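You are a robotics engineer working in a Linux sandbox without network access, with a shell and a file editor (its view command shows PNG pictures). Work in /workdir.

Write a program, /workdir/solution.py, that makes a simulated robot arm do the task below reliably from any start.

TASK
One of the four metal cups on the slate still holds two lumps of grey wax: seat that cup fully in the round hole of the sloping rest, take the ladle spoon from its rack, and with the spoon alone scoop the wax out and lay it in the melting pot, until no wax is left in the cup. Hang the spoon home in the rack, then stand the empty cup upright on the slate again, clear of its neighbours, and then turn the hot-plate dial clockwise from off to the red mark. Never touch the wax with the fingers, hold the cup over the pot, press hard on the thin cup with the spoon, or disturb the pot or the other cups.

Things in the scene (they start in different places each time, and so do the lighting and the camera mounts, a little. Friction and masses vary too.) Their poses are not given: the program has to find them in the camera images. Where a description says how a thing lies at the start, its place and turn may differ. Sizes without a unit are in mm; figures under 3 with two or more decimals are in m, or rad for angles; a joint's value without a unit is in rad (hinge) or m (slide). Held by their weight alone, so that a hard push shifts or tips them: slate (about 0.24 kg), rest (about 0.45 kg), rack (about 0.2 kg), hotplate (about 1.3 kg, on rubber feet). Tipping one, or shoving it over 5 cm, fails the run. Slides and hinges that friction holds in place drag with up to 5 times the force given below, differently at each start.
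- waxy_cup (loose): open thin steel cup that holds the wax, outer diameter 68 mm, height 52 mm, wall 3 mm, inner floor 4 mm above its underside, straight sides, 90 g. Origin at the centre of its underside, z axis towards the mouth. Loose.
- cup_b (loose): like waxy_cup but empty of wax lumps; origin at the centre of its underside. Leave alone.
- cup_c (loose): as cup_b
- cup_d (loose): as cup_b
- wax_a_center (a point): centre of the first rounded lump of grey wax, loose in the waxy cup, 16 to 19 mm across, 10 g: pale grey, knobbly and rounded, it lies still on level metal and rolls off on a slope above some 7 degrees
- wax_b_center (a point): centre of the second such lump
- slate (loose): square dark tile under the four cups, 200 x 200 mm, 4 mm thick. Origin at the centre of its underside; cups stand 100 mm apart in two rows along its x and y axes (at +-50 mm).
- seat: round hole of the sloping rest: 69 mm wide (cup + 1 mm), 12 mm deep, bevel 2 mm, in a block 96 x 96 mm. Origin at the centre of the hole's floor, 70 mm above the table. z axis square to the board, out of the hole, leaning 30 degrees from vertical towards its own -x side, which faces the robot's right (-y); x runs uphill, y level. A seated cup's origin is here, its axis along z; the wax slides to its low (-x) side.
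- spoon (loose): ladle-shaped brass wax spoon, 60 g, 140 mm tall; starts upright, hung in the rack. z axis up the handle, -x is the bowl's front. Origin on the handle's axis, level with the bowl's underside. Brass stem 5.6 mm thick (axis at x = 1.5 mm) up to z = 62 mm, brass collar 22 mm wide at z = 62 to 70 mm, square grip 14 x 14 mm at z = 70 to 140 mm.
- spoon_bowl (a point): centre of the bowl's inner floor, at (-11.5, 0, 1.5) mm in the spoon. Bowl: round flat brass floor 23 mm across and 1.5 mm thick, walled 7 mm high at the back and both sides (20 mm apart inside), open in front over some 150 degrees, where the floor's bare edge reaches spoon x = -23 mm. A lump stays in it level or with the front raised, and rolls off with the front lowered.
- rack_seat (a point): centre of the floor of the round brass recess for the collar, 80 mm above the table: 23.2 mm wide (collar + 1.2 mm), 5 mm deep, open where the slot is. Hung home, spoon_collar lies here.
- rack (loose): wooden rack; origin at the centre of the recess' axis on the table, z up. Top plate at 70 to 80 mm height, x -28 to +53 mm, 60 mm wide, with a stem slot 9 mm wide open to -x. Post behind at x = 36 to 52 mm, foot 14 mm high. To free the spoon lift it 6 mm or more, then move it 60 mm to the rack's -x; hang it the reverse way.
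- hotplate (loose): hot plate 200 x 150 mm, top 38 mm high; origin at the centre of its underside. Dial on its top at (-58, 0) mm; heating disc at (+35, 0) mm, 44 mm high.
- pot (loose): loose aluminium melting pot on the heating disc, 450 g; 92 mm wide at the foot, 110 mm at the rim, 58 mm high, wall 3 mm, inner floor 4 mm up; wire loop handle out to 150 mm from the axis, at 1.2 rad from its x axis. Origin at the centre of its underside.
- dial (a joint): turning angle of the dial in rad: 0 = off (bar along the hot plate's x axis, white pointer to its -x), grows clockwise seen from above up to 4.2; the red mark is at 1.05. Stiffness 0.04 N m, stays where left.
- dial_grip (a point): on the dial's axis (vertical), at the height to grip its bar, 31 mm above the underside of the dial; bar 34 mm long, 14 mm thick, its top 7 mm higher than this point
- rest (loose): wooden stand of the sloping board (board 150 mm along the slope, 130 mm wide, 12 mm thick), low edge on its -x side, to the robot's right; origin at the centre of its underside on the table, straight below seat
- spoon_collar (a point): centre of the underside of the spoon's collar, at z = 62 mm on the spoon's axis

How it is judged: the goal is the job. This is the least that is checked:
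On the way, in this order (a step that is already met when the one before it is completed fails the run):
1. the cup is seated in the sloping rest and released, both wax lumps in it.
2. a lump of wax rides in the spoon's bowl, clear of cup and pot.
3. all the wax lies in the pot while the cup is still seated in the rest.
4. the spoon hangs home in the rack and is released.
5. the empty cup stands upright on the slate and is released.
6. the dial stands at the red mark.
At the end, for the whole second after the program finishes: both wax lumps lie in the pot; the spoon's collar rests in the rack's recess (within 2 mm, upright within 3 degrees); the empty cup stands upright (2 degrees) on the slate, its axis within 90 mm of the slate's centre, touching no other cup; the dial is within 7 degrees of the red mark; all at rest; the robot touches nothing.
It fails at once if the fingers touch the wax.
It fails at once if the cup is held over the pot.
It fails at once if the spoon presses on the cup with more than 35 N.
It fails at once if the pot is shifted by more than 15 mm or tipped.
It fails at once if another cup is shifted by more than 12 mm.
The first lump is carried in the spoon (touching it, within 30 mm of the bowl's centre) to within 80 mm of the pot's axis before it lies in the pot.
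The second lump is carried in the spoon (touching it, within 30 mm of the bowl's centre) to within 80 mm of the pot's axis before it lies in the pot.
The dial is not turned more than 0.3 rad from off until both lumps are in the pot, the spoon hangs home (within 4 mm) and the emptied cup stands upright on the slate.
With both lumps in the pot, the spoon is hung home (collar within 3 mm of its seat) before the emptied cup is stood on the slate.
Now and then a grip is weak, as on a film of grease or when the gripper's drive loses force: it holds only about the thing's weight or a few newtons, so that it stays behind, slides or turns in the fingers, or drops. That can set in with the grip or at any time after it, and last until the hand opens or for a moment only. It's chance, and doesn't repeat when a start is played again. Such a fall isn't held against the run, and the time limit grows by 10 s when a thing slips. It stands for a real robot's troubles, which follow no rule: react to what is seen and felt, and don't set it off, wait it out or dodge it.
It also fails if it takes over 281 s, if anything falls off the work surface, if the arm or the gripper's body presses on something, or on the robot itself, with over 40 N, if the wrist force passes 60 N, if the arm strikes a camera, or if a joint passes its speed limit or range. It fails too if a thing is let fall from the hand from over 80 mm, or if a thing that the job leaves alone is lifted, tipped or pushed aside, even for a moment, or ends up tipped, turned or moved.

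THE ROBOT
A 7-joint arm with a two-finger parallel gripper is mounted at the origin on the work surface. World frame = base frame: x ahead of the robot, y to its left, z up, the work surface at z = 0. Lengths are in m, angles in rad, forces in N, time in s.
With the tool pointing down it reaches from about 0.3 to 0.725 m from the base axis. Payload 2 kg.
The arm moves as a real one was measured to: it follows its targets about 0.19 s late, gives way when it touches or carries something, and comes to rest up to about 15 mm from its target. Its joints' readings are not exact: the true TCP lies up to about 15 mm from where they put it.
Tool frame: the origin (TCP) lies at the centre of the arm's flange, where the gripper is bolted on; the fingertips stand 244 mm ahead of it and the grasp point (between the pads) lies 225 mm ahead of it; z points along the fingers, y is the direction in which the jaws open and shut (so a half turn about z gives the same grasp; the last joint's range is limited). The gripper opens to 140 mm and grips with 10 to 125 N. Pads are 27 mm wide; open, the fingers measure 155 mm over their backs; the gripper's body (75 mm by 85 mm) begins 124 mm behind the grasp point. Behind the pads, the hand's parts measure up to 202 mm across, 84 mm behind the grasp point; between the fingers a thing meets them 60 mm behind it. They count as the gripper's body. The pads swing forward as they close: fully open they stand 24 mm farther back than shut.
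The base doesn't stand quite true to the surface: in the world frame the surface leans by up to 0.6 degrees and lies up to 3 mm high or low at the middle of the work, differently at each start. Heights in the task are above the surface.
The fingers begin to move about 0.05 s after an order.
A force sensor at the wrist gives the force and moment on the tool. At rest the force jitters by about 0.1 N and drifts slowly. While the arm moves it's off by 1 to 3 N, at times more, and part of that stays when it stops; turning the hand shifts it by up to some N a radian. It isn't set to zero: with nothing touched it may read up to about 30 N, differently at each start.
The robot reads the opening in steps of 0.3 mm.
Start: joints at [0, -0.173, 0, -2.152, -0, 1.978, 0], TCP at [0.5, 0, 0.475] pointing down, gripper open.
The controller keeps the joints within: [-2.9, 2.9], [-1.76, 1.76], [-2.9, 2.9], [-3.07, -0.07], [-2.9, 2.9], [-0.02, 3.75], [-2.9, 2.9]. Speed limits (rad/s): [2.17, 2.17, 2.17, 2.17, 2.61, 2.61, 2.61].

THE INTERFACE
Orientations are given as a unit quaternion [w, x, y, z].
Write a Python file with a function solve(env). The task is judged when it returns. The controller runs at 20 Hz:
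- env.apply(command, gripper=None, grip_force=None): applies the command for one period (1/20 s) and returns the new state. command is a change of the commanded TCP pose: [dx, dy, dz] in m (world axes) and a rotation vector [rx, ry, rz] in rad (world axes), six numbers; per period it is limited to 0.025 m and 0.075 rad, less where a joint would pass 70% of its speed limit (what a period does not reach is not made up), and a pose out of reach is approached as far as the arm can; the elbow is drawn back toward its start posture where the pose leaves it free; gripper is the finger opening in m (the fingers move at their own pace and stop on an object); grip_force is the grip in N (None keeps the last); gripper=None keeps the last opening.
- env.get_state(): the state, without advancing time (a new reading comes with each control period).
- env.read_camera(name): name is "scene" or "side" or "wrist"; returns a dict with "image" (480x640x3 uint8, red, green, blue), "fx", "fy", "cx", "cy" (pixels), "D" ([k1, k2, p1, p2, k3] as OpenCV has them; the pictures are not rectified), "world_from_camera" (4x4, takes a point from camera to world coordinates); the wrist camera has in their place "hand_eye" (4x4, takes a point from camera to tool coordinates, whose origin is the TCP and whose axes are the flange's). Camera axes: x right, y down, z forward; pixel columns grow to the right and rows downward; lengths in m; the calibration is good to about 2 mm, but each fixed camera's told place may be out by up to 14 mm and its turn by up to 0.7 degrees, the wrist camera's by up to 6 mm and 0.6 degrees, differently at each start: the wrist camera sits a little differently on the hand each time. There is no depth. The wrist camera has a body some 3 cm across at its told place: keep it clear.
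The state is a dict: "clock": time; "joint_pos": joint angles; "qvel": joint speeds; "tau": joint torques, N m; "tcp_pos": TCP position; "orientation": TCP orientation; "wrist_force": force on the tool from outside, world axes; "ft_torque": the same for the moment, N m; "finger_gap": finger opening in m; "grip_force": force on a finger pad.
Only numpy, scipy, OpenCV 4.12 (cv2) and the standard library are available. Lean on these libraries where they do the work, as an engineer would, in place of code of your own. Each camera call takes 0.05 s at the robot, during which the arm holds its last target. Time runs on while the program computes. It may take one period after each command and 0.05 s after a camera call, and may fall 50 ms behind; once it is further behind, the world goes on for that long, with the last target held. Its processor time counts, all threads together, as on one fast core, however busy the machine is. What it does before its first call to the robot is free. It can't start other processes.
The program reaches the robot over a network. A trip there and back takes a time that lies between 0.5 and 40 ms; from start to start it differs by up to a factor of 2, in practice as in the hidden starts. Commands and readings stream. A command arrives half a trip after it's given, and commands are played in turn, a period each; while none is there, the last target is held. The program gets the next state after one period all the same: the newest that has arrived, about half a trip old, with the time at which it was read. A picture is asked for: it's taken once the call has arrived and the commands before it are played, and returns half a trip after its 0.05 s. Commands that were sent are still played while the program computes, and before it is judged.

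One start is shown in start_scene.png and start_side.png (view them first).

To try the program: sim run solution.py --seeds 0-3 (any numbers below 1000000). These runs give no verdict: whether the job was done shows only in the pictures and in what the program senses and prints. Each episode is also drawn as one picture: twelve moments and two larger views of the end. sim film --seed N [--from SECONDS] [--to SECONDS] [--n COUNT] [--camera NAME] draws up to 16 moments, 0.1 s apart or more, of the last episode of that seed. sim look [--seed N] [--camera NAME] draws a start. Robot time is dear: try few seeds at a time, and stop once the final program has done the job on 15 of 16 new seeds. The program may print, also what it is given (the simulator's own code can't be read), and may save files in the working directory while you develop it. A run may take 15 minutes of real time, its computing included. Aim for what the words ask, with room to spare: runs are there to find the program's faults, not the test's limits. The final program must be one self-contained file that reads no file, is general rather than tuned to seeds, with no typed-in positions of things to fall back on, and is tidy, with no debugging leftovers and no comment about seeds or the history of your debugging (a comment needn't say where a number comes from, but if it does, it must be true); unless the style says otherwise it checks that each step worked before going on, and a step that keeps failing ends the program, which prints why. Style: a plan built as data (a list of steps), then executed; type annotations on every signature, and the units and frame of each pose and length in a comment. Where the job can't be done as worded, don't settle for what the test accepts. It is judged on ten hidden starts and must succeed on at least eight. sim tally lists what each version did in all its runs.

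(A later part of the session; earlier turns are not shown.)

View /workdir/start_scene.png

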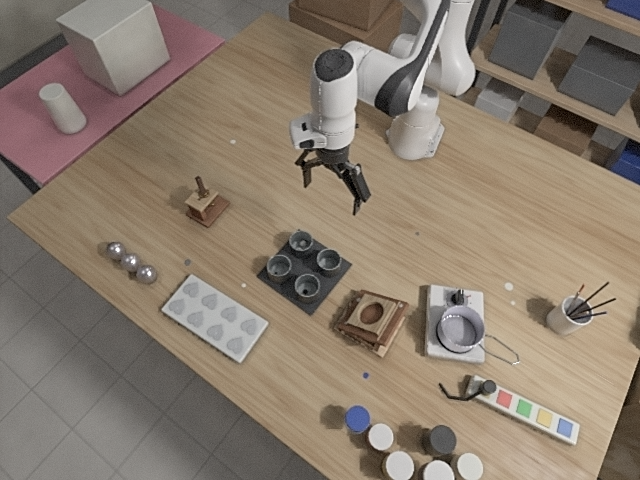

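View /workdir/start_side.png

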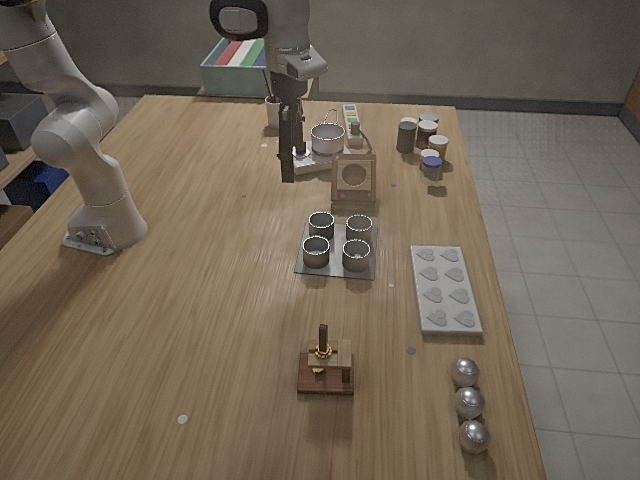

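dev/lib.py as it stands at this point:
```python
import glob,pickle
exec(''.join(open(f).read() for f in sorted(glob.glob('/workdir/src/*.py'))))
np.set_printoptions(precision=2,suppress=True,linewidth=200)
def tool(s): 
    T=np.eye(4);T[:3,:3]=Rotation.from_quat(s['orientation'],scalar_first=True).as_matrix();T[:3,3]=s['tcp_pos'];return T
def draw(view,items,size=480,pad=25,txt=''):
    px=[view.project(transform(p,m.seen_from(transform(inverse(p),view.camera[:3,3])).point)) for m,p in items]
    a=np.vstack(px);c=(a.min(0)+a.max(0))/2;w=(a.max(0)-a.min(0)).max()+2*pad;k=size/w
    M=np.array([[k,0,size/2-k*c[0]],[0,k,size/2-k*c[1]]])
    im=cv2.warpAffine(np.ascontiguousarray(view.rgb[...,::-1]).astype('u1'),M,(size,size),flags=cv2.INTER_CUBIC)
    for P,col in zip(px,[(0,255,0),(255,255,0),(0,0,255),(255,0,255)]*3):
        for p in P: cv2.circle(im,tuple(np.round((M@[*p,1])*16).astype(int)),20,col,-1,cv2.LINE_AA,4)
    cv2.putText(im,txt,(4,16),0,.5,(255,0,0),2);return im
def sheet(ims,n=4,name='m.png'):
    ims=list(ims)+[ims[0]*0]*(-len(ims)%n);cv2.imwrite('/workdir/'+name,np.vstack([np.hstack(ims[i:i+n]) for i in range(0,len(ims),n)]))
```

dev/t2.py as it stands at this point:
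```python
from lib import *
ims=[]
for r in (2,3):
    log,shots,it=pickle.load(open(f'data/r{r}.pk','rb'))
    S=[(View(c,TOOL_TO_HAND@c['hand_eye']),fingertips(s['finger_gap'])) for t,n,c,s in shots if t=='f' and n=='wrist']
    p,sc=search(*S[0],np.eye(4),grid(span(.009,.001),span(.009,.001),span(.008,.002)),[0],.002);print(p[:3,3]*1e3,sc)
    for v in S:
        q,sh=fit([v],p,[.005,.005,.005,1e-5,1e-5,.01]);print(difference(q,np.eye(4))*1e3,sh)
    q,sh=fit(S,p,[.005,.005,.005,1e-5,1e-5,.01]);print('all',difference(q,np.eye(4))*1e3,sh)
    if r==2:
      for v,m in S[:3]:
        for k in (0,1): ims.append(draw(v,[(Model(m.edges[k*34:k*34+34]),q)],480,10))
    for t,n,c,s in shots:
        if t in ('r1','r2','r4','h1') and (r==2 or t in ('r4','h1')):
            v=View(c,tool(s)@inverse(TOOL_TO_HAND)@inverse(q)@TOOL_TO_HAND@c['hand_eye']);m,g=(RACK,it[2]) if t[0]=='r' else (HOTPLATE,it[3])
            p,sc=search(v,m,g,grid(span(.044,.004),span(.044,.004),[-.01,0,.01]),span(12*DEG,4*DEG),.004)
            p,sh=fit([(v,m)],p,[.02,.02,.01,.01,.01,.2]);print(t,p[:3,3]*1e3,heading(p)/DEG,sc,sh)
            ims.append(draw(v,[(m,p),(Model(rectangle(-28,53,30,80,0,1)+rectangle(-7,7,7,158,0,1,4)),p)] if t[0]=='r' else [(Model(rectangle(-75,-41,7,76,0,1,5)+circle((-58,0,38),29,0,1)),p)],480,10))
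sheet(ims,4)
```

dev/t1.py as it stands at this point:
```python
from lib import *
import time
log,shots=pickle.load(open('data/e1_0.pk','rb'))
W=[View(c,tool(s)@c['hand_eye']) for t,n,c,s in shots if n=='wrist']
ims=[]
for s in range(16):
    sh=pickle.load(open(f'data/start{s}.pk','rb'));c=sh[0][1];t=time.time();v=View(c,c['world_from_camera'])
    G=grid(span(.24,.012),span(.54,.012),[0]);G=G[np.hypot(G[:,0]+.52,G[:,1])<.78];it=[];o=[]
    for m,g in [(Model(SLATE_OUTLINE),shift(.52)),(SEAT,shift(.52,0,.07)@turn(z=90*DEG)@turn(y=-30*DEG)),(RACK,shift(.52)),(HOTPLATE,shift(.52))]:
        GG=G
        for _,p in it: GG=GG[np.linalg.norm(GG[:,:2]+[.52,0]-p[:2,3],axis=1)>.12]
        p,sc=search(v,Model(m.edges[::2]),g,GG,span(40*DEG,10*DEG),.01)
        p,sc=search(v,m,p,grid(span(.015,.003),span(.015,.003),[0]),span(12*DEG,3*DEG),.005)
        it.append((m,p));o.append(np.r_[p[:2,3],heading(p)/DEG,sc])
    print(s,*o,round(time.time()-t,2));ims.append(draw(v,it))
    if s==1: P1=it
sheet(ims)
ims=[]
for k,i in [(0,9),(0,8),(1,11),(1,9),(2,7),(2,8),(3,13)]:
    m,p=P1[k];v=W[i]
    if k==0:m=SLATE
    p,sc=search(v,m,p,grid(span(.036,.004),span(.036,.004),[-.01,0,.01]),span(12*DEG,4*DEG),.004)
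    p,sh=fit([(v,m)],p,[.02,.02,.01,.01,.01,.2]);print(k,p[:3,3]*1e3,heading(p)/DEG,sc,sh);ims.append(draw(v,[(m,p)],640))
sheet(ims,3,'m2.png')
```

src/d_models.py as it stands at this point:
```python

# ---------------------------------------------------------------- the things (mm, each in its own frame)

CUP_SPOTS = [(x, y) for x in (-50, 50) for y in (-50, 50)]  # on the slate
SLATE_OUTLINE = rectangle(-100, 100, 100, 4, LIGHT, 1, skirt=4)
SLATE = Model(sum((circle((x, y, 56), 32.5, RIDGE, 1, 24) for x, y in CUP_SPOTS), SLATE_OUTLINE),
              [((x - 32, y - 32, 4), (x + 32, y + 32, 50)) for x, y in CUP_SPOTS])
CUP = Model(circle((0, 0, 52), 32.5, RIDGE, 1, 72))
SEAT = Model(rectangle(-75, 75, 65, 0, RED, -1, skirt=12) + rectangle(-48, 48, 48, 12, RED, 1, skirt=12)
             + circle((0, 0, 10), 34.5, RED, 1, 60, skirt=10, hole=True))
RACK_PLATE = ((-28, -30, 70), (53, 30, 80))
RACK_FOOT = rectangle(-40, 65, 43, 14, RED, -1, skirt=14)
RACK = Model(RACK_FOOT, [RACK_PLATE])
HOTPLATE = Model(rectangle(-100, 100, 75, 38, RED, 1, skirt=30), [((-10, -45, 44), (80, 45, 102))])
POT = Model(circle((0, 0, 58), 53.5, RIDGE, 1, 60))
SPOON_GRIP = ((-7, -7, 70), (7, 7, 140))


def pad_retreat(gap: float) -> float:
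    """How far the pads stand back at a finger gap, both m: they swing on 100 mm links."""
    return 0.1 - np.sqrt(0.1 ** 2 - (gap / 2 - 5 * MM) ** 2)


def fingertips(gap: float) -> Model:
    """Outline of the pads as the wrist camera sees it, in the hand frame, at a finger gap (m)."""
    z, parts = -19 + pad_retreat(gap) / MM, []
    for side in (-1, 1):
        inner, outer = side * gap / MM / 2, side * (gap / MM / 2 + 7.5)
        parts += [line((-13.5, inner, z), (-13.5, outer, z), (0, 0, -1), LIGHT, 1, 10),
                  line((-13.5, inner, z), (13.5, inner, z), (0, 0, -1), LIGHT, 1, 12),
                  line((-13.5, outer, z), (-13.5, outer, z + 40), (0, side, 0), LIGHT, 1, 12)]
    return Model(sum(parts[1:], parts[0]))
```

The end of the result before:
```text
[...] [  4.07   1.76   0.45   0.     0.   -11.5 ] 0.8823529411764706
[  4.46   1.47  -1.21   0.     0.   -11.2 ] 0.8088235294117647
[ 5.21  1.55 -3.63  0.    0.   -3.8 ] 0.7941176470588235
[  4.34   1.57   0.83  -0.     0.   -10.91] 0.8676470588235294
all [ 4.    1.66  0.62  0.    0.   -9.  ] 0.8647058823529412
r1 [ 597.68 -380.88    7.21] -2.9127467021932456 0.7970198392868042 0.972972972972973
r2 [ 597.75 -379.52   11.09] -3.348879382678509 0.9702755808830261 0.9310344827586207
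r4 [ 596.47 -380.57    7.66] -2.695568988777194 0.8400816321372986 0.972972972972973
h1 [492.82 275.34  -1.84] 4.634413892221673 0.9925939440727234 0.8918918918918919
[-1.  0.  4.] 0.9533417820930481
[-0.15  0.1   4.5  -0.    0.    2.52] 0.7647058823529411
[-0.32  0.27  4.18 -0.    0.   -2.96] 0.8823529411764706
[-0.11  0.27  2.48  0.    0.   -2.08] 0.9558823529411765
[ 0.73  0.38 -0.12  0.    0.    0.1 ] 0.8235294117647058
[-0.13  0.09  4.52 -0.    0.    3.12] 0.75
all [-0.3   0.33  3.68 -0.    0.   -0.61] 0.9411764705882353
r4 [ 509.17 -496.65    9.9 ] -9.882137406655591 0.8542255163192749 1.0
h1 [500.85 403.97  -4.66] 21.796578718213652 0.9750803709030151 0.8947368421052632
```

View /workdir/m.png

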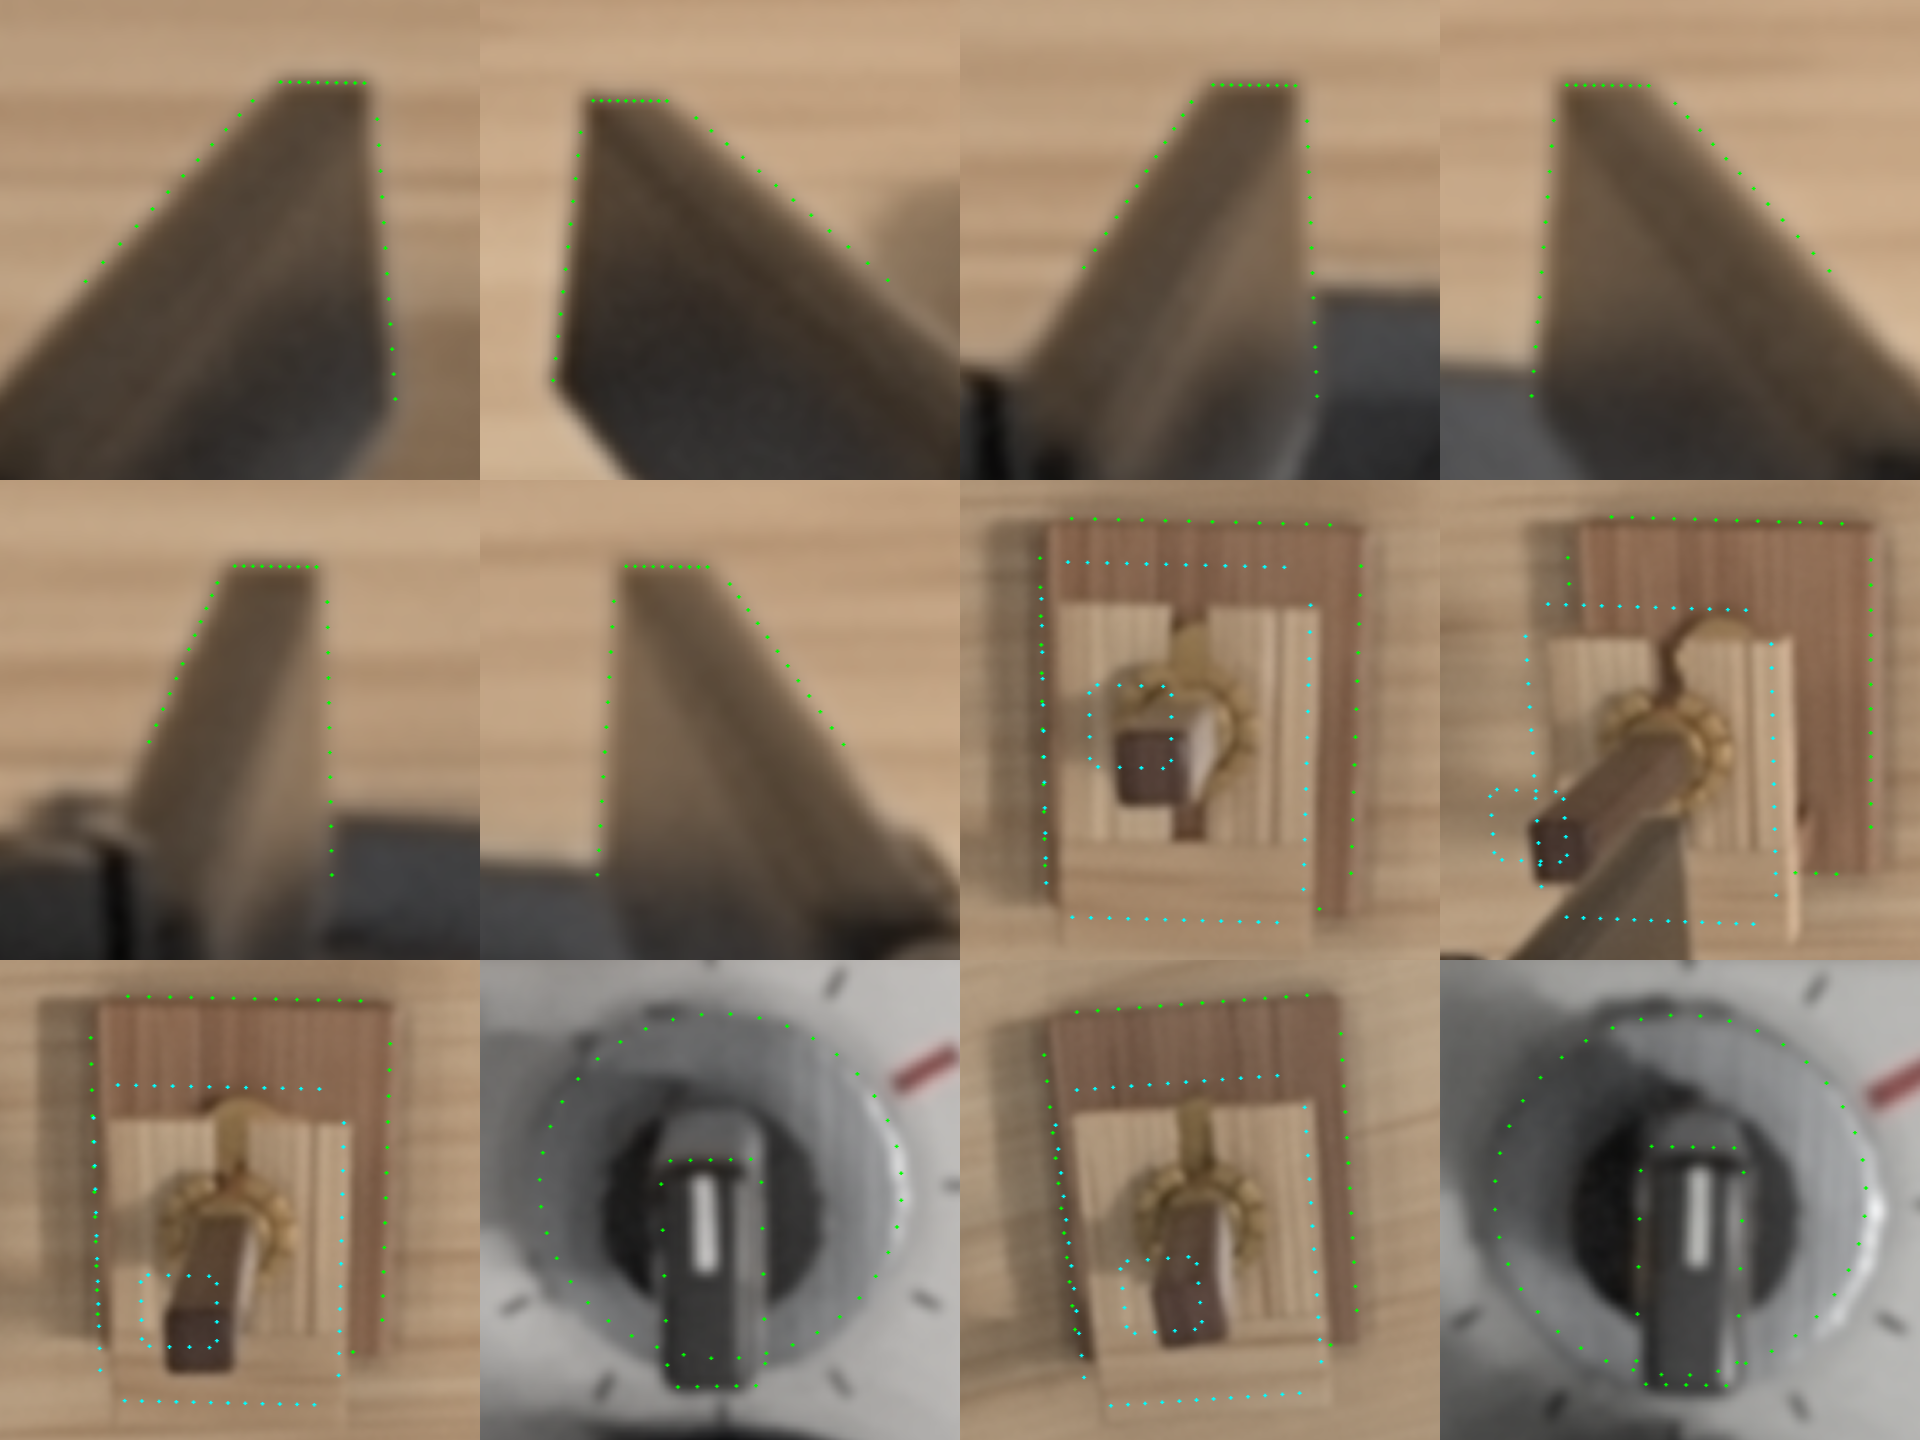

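```bash
cd /workdir; cat > dev/t3.py <<'E'
from lib import *
def tips(gap,th,c):
    z, parts = -19 + pad_retreat(gap) / MM, []
    for side in (-1, 1):
        inner, outer = side * (gap / MM / 2+c), side * (gap / MM / 2 + th)
        parts += [line((-13.5, inner, z), (-13.5, outer, z), (0, 0, -1), LIGHT, 1, 10),
                  line((-13.5, inner, z), (13.5, inner, z), (0, 0, -1), LIGHT, 1, 12),
                  line((-13.5, outer, z), (-13.5, outer, z + 40), (0, side, 0), LIGHT, 1, 12)]
    return Model(sum(parts[1:], parts[0]))
def groupres(v,m,p):
    pt,px,n,_=match_edges(v,m,p,3)
    if len(pt)<3: return np.nan
    w=transform(p,pt);return np.median(np.sum((px-v.project(w))*n,1))*np.linalg.norm(w.mean(0)-v.camera[:3,3])/366*1e3*m.edges.rise[0]
Q={}
for r in (2,3):
    log,shots,it=pickle.load(open(f'data/r{r}.pk','rb'))
    for th,c in [(7.5,0),(7.5,.5),(8,.5),(8,1)]:
        S=[(View(c_,TOOL_TO_HAND@c_['hand_eye']),tips(s['finger_gap'],th,c)) for t,n,c_,s in shots if t=='f' and n=='wrist']
        p,sc=search(*S[0],np.eye(4),grid(span(.009,.001),span(.009,.001),span(.008,.002)),[0],.002)
        q=fit(S,p,[.005,.005,.005,1e-5,1e-5,.005])[0]
        print(th,c,np.array([fit([v],p,[.005,.005,.005,1e-5,1e-5,.005])[0][2,3]*1e3 for v in S]),q[:3,3]*1e3,np.array([groupres(S[2][0],Model(S[2][1].edges[a:b]),q) for a,b in [(0,10),(10,22),(22,34),(34,44),(44,56),(56,68)]]))
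        if (th,c)==(8,.5):Q[r]=q
    q=Q[r];V=[View(c,tool(s)@inverse(TOOL_TO_HAND)@inverse(q)@TOOL_TO_HAND@c['hand_eye']) for t,n,c,s in shots if t[:1]=='r']
    foot=rectangle(-45,65,45,14,RED,-1,skirt=14);plate=rectangle(-28,53,30,80,LIGHT,-1,skirt=10);top=rectangle(-7,7,7,158,LIGHT,1,6)
    m=Model(foot+plate[:12]+plate[24:]+top,[RACK_PLATE,((-7,-7,88),(7,7,158))])
    p,sc=search(V[1],m,it[2],grid(span(.044,.002),span(.044,.002),[-.01,0,.01]),span(12*DEG,4*DEG),.003)
    p,sh=fit([(v,m) for v in V],p,[.02,.02,.01,.01,.01,.2]);print(difference(p,np.eye(4))*1e3,sh)
    for v in V:
        print([np.array([groupres(v,Model(e[i*k:i*k+k],m.boxes),p) for i in range(4)]) for e,k in ((foot,12),(plate,12),(top,6))],fit([(v,m)],p,[.02,.02,.01,.01,.01,.2])[0][:3,3]*1e3)
    if r==2: ims=[]
    ims+=[draw(v,[(m,p)],380,10) for v in V]
sheet(ims,5)
A=[]
for s in range(16):
    sh=pickle.load(open(f'data/start{s}.pk','rb'));S=[(View(c,TOOL_TO_HAND@c['hand_eye']),tips(st['finger_gap'],8,.5)) for n,c,st in sh[2:]]
    p,sc=search(*S[0],np.eye(4),grid(span(.009,.001),span(.009,.001),span(.008,.002)),[0],.002)
    q,h=fit(S,p,[.005,.005,.005,1e-5,1e-5,.005]);A.append(np.r_[q[:3,3]*1e3,h])
A=np.array(A);print(A.T,np.median(A[A[:,3]>.6],0),A[A[:,3]>.6].mean(0))
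E
python3 dev/t3.py
```

View /workdir/m.png

```text
7.5 0 [ 0.88  0.51 -1.29 -3.67  0.83] [4.   1.66 0.62] [ 0.31 -0.41 -0.18  0.23 -0.27 -0.66]
7.5 0.5 [-0.41 -0.57 -1.44 -3.73 -0.41] [ 4.39  1.53 -0.64] [ 0.31  0.   -0.13  0.22 -0.14 -0.34]
8 0.5 [-0.58 -1.47 -3.65 -8.43 -0.58] [ 4.8   1.71 -1.74] [ 0.33 -0.28 -0.26  0.26 -0.21 -0.63]
8 1 [-1.79 -2.57 -4.26 -9.06 -1.81] [ 4.99  1.6  -2.46] [ 0.32  0.26 -0.3   0.24  0.05 -0.41]
[ 601.51 -381.27   -0.41  -17.96   24.88  -44.21] 0.567741935483871
[array([ 0.88,   nan, -2.23, -0.26]), array([0.14,  nan, 0.31, 2.59]), array([ 0.48,  0.26, -1.6 ,  0.12])] [ 602.29 -382.86   -4.43]
[array([-0.15,   nan, -2.02,  0.43]), array([-0.1 ,   nan,  0.85, -2.89]), array([-0.13, -0.25, -0.6 , -0.04])] [ 600.73 -382.51   -6.67]
[array([-0.36,  1.96, -2.44, -1.78]), array([-1.35, -3.06,  0.59, -1.91]), array([ 0.09,  1.31, -0.83, -1.78])] [ 603.27 -380.65   -0.04]
[array([ 0.83,   nan, -2.13,  1.33]), array([-1.07,  1.84,  0.58, -1.83]), array([ 0.78, -1.51, -1.54,  1.51])] [ 600.62 -381.72   -4.42]
[array([-0.29,   nan, -1.42, -0.15]), array([-0.28,   nan,  0.89, -0.15]), array([-0.13,  0.08, -0.43, -0.18])] [ 602.29 -382.24   -6.37]
7.5 0 [4.49 4.09 2.44 0.03 4.52] [-0.3   0.33  3.68] [ 0.28 -0.45 -0.22  0.34 -0.25 -0.48]
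7.5 0.5 [ 3.04  2.59  1.51 -0.57  3.05] [-0.14  0.19  2.68] [ 0.23  0.08 -0.24  0.22 -0.04 -0.31]
8 0.5 [ 3.01  2.06 -0.18 -5.1   3.1 ] [0.23 0.29 1.81] [ 0.27 -0.14 -0.46  0.25 -0.13 -0.56]
8 1 [ 1.63  0.63 -1.2  -5.95  1.66] [0.4  0.25 0.83] [ 0.23  0.27 -0.38  0.21  0.14 -0.42]
[ 514.48 -498.65   -2.62  -29.22   16.67 -169.42] 0.578494623655914
[array([ 1.36,   nan, -1.69, -0.09]), array([ 0.71,  2.76, -0.02, -2.42]), array([ 1.06, -0.06, -1.97,   nan])] [ 514.37 -499.88   -2.92]
[array([-1.19,   nan,  0.06,  0.43]), array([-1.36,  2.41,  1.98, -2.25]), array([-0.65, -0.18,  0.17,  0.08])] [ 513.93 -497.72   -5.33]
[array([  nan,  1.44, -1.82, -1.13]), array([0.4 ,  nan, 0.13,  nan]), array([ 1.09, -0.32,   nan, -1.27])] [ 515.43 -498.28   -0.43]
[array([ 0.09,   nan, -1.35,  1.38]), array([-1.02,  1.26, -2.68, -2.39]), array([ 0.84, -1.09, -0.8 ,  1.32])] [ 514.05 -498.4   -10.4 ]
[array([-0.33,   nan, -0.51,  0.06]), array([-0.4 ,  2.44,  1.27, -2.23]), array([-0.21,  0.24, -0.3 ,  0.35])] [ 514.63 -498.7    -4.31]
[[ 3.92  3.26  4.89  0.07 -0.49 -2.7   1.37  1.59  1.9   0.7   4.05  4.81 -2.06  0.81  2.24  0.66]
 [ 1.86 -3.57  1.62  0.37  0.4   3.26  0.99 -1.09 -1.27  3.61 -3.55  2.82 -0.77  5.05  0.9  -4.83]
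 [ 0.93 -0.49 -0.6   4.3  -3.69 -6.56  3.5   2.23  2.45 -1.53 -3.72 -1.58  5.85  0.68  2.6   1.44]
 [ 0.78  0.76  0.83  0.68  0.76  0.79  0.57  0.67  0.64  0.72  0.8   0.7   0.79  0.53  0.8   0.68]] [1.74 0.38 0.22 0.76] [ 1.63 -0.02  0.12  0.74]
```

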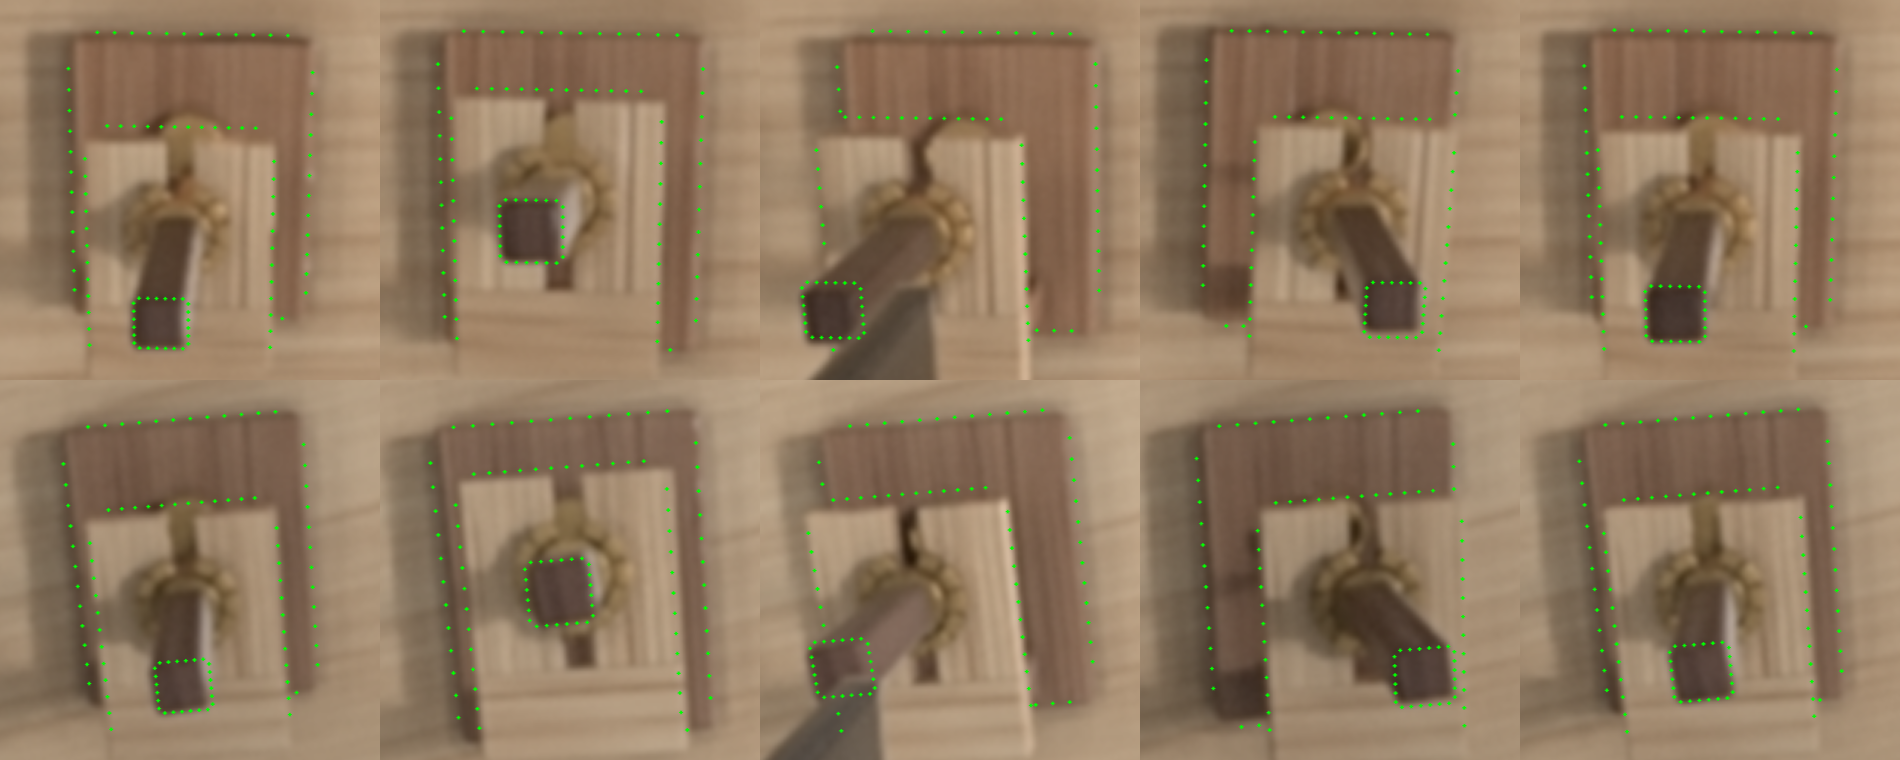

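```bash
cd /workdir; cat >> dev/lib.py <<'E'
from scipy.spatial import cKDTree
def shapefit(sets,p0,freedom,sig):
    """sets: list of (pose,[(view,factory)])"""
    p0=np.array(p0,float);x=np.zeros(len(p0)+6*len(sets));n=len(p0);fr=np.array(freedom)
    P=lambda x,i:displaced(sets[i][0],x[n+6*i:n+6*i+6]*fr)
    for reach in (8,5,3,3,2,2):
        M=[]
        for i,(_,S) in enumerate(sets):
            for v,f in S:
                m=f(p0+x[:n]);pt,px,nn,_=match_edges(v,m,P(x,i),reach);eye=transform(inverse(P(x,i)),v.camera[:3,3])
                M.append((i,v,f,eye,cKDTree(Model(m.edges).seen_from(eye).point).query(pt)[1],px,nn))
        def res(x): return np.concatenate([np.sum((v.project(transform(P(x,i),Model(f(p0+x[:n]).edges).seen_from(eye).point[k]))-px)*nn,1) for i,v,f,eye,k,px,nn in M]+[x[n:],x[:n]/sig])
        r=least_squares(res,x,loss='cauchy',f_scale=reach/4,max_nfev=10);x=r.x
    print('shape',p0+x[:n],'mad',np.median(np.abs(r.fun)),*[difference(P(x,i),np.eye(4))*1e3 for i in range(len(sets))],sep='\n ')
    return p0+x[:n],[P(x,i) for i in range(len(sets))]
E
cat > dev/t3.py <<'E'
from lib import *
def tips(gap,p):
    c,th,th2,xf,xb=p
    z, parts = -19 + pad_retreat(gap) / MM, []
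    for side in (-1, 1):
        inner, outer = side * (gap / MM / 2+c), side * (gap / MM / 2 + th)
        parts += [line((xf, inner, z), (xf, outer, z), (0, 0, -1), LIGHT, 1, 10),
                  line((xf, inner, z), (3.5, inner, z), (0, 0, -1), LIGHT, 1, 12),
                  line((xf, outer, z), (xf, outer+side*th2, z + 40), (0, side, 0), LIGHT, 1, 12)]
    return Model(sum(parts[1:], parts[0]))
sets=[];R={r:pickle.load(open(f'data/r{r}.pk','rb')) for r in (2,3)}
for r in R:
    S=[(View(c_,TOOL_TO_HAND@c_['hand_eye']),lambda p,g=s['finger_gap']:tips(g,p)) for t,n,c_,s in R[r][1] if t=='f' and n=='wrist'];sets.append((shift(.004*(r==2)),S))
p,Q=shapefit(sets,[0,7.5,0,-13.5,0],[.005,.005,.005,.005,.005,.005],np.array([1,1,1,.01,1]))
def rack(p):
    foot=rectangle(p[0],p[1],p[2],14,RED,-1,skirt=14);plate=rectangle(p[3],53,p[4],80,RED,1,skirt=10);top=rectangle(-7,7,7,158,LIGHT,1,6)
    return Model(foot+plate[:7]+plate[29:40]+plate[44:]+top[:6]+top[6:12]+top[12:18],[RACK_PLATE,((-7,-7,88),(7,7,158))])
sets=[]
for r,q,g in zip(R,Q,[upright([.603,-.381,-.004],-.045),upright([.515,-.498,-.004],-.17)]):
    sets.append((g,[(View(c,tool(s)@inverse(TOOL_TO_HAND)@inverse(q)@TOOL_TO_HAND@c['hand_eye']),rack) for t,n,c,s in R[r][1] if t[:1]=='r']))
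p,P=shapefit(sets,[-42,65,43,-28,30],[.02,.02,.01,.01,.01,.2],np.array([5,5,5,.01,.01]))
sheet([draw(v,[(rack(p),q)],380,10) for (_,S),q in zip(sets,P) for v,_ in S],5)
E
python3 dev/t3.py
```

View /workdir/m.png

```text
shape
 [  0.62   6.93   0.13 -13.5   -0.  ]
 mad
 0.11601190698671734
 [ 4.1   1.39 -0.33  7.38  4.73 -5.5 ]
 [-0.42  0.15  3.08 -0.84  0.08  1.05]
shape
 [-49.88  60.16  44.01 -28.    30.  ]
 mad
 0.6601345785144965
 [ 608.02 -383.43   -0.02  -33.07  -15.08  -54.01]
 [ 520.02 -499.26   -1.9   -31.8   -18.84 -174.58]
```

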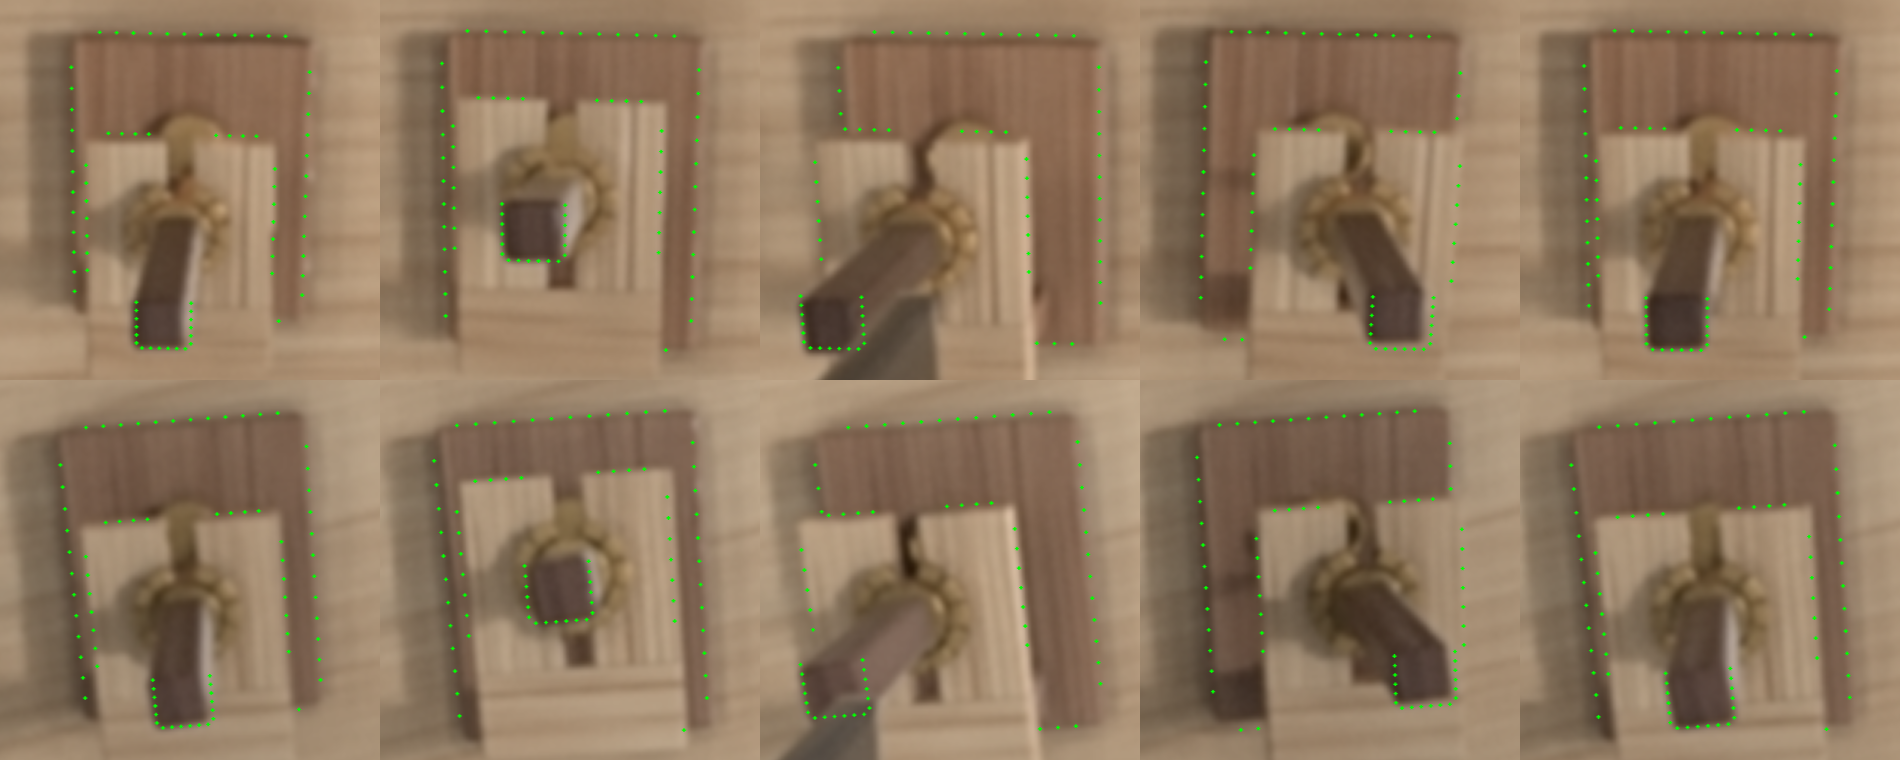

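```bash
cd /workdir; python3 - <<'E'
t=open('src/d_models.py').read()
t=t.replace("side * gap / MM / 2, side * (gap / MM / 2 + 7.5)","side * (gap / MM / 2 + 0.6), side * (gap / MM / 2 + 7)").replace("(13.5, inner, z)","(5, inner, z)").replace("rectangle(-40, 65, 43,","rectangle(-50, 60, 44,")
open('src/d_models.py','w').write(t)
E
cat > dev/t4.py <<'E'
from lib import *
ims=[]
for r in (2,3):
    log,shots,it=pickle.load(open(f'data/r{r}.pk','rb'))
    S=[(View(c,TOOL_TO_HAND@c['hand_eye']),fingertips(s['finger_gap'])) for t,n,c,s in shots if t=='f' and n=='wrist']
    p,sc=search(*S[0],np.eye(4),grid(span(.009,.001),span(.009,.001),span(.008,.002)),[0],.002)
    q,sh=fit(S,p,[.005,.005,.005,1e-5,1e-5,.005]);print(difference(q,np.eye(4))*1e3)
    for t,n,c,s in shots[1:]:
        if t=='f': continue
        v=View(c,tool(s)@inverse(TOOL_TO_HAND)@inverse(q)@TOOL_TO_HAND@c['hand_eye'])
        L=[(SLATE,it[0])] if t=='sl' or t[0]=='r' and r==2 and t!='r1' and t!='r3' else []
        if t[0]=='s' and t!='sl': L=[(SEAT,it[1])]
        if t[0]=='h': L=[(HOTPLATE,it[3])]
        for m,g in L:
            p,sc=search(v,m,g,grid(span(.044,.004),span(.044,.004),[-.01,0,.01]),span(12*DEG,4*DEG),.004)
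            p,sh=fit([(v,m)],p,[.02,.02,.02,.05,.05,.2],(8,4,2,2));d=difference(p,g);print(t,p[:3,3]*1e3,d[3:]/DEG,round(sc,2),round(sh,2),s['joint_pos'])
            if m is SEAT: ims.append(draw(v,[(m,p)],380,5))
sheet(ims,5)
E
python3 dev/t4.py
```

View /workdir/m.png

```text
[ 4.12  1.46 -0.28  0.    0.   -8.68]
r0 [493.5  -49.75  -6.19] [-0.62 -0.32  0.09] 0.64 0.99 [-0.47  0.34 -0.08 -1.55  0.03  1.89 -0.52]
r2 [494.79 -49.38  -5.12] [-0.78 -0.53  0.12] 0.74 0.98 [-0.42  0.34  0.   -1.62 -0.    1.96 -0.39]
r4 [493.72 -49.72  -6.97] [-1.2  -0.46 -0.01] 0.37 0.97 [-0.52  0.45  0.01 -1.49 -0.    1.94 -0.48]
sl [500.32 -46.22   0.51] [-0.6  -0.77  0.27] 0.67 0.98 [-0.01 -0.16  0.14 -2.27  0.03  2.11 -1.46]
s0 [694.11 132.92  71.07] [-6.21  1.08  1.45] 0.95 0.71 [-0.15  0.37  0.11 -1.63  0.53  1.98 -1.71]
s1 [693.72 134.44  70.17] [-4.34  0.61  1.6 ] 0.95 0.79 [-0.18  0.43  0.16 -1.7   0.54  2.11 -1.77]
s2 [693.69 135.14  70.5 ] [-3.99  0.43  1.8 ] 0.93 0.77 [-0.18  0.47  0.19 -1.72  0.53  2.17 -1.77]
s3 [693.82 132.73  69.92] [-5.4   0.7   1.55] 0.96 0.78 [-0.24  0.38  0.17 -1.65  0.51  1.99 -1.75]
s4 [693.69 132.96  69.2 ] [-5.02  0.07  1.22] 0.95 0.79 [-0.27  0.39  0.17 -1.66  0.51  1.99 -1.78]
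h0 [493.36 274.11  -0.08] [ 0.49 -0.34  1.42] 1.0 0.95 [ 0.51 -0.04  0.07 -2.14  0.    2.09  0.52]
h1 [492.92 275.35  -0.87] [-0.41 -0.81  1.55] 0.98 0.87 [ 0.56 -0.02  0.05 -2.31  0.    2.29  0.55]
h2 [492.28 273.47  -2.03] [-0.04 -1.07  1.46] 0.99 0.97 [ 0.54  0.14 -0.01 -2.04  0.    2.18  0.48]
[-0.43  0.15  3.08 -0.    0.    1.1 ]
sl [ 593.79 -201.43   -0.7 ] [-1.18 -1.55  0.41] 0.76 0.98 [-0.28  0.17  0.11 -1.87 -0.02  2.04 -1.74]
s0 [593.8  148.81  75.43] [ 1.21 -8.3  -5.4 ] 0.85 0.69 [-0.2   0.19  0.15 -1.86  0.53  1.93 -1.9 ]
s1 [592.14 154.06  67.75] [-4.59 -0.69 -0.48] 0.88 0.73 [-0.18  0.26  0.14 -1.93  0.56  2.07 -1.96]
s2 [591.72 154.8   67.88] [-4.11 -0.53 -0.23] 0.87 0.81 [-0.15  0.29  0.15 -1.96  0.58  2.13 -1.97]
s3 [593.59 149.23  72.06] [-3.43 -6.74 -3.18] 0.86 0.69 [-0.2   0.22  0.1  -1.85  0.53  1.93 -1.95]
s4 [592.59 149.77  69.68] [-6.07 -0.15  0.23] 0.86 0.65 [-0.23  0.24  0.1  -1.85  0.53  1.93 -1.98]
h0 [502.48 402.1   -3.34] [ 0.76 -2.71 -1.58] 0.99 0.95 [ 0.6   0.19  0.11 -1.84 -0.02  2.03  0.32]
h1 [500.9  404.49  -4.2 ] [ 1.23 -1.47 -1.27] 0.97 0.89 [ 0.66  0.18  0.06 -2.04 -0.01  2.22  0.32]
h2 [501.06 402.26  -5.38] [-0.16 -2.43 -1.52] 0.98 0.95 [ 0.66  0.38  0.02 -1.7  -0.01  2.08  0.28]
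```

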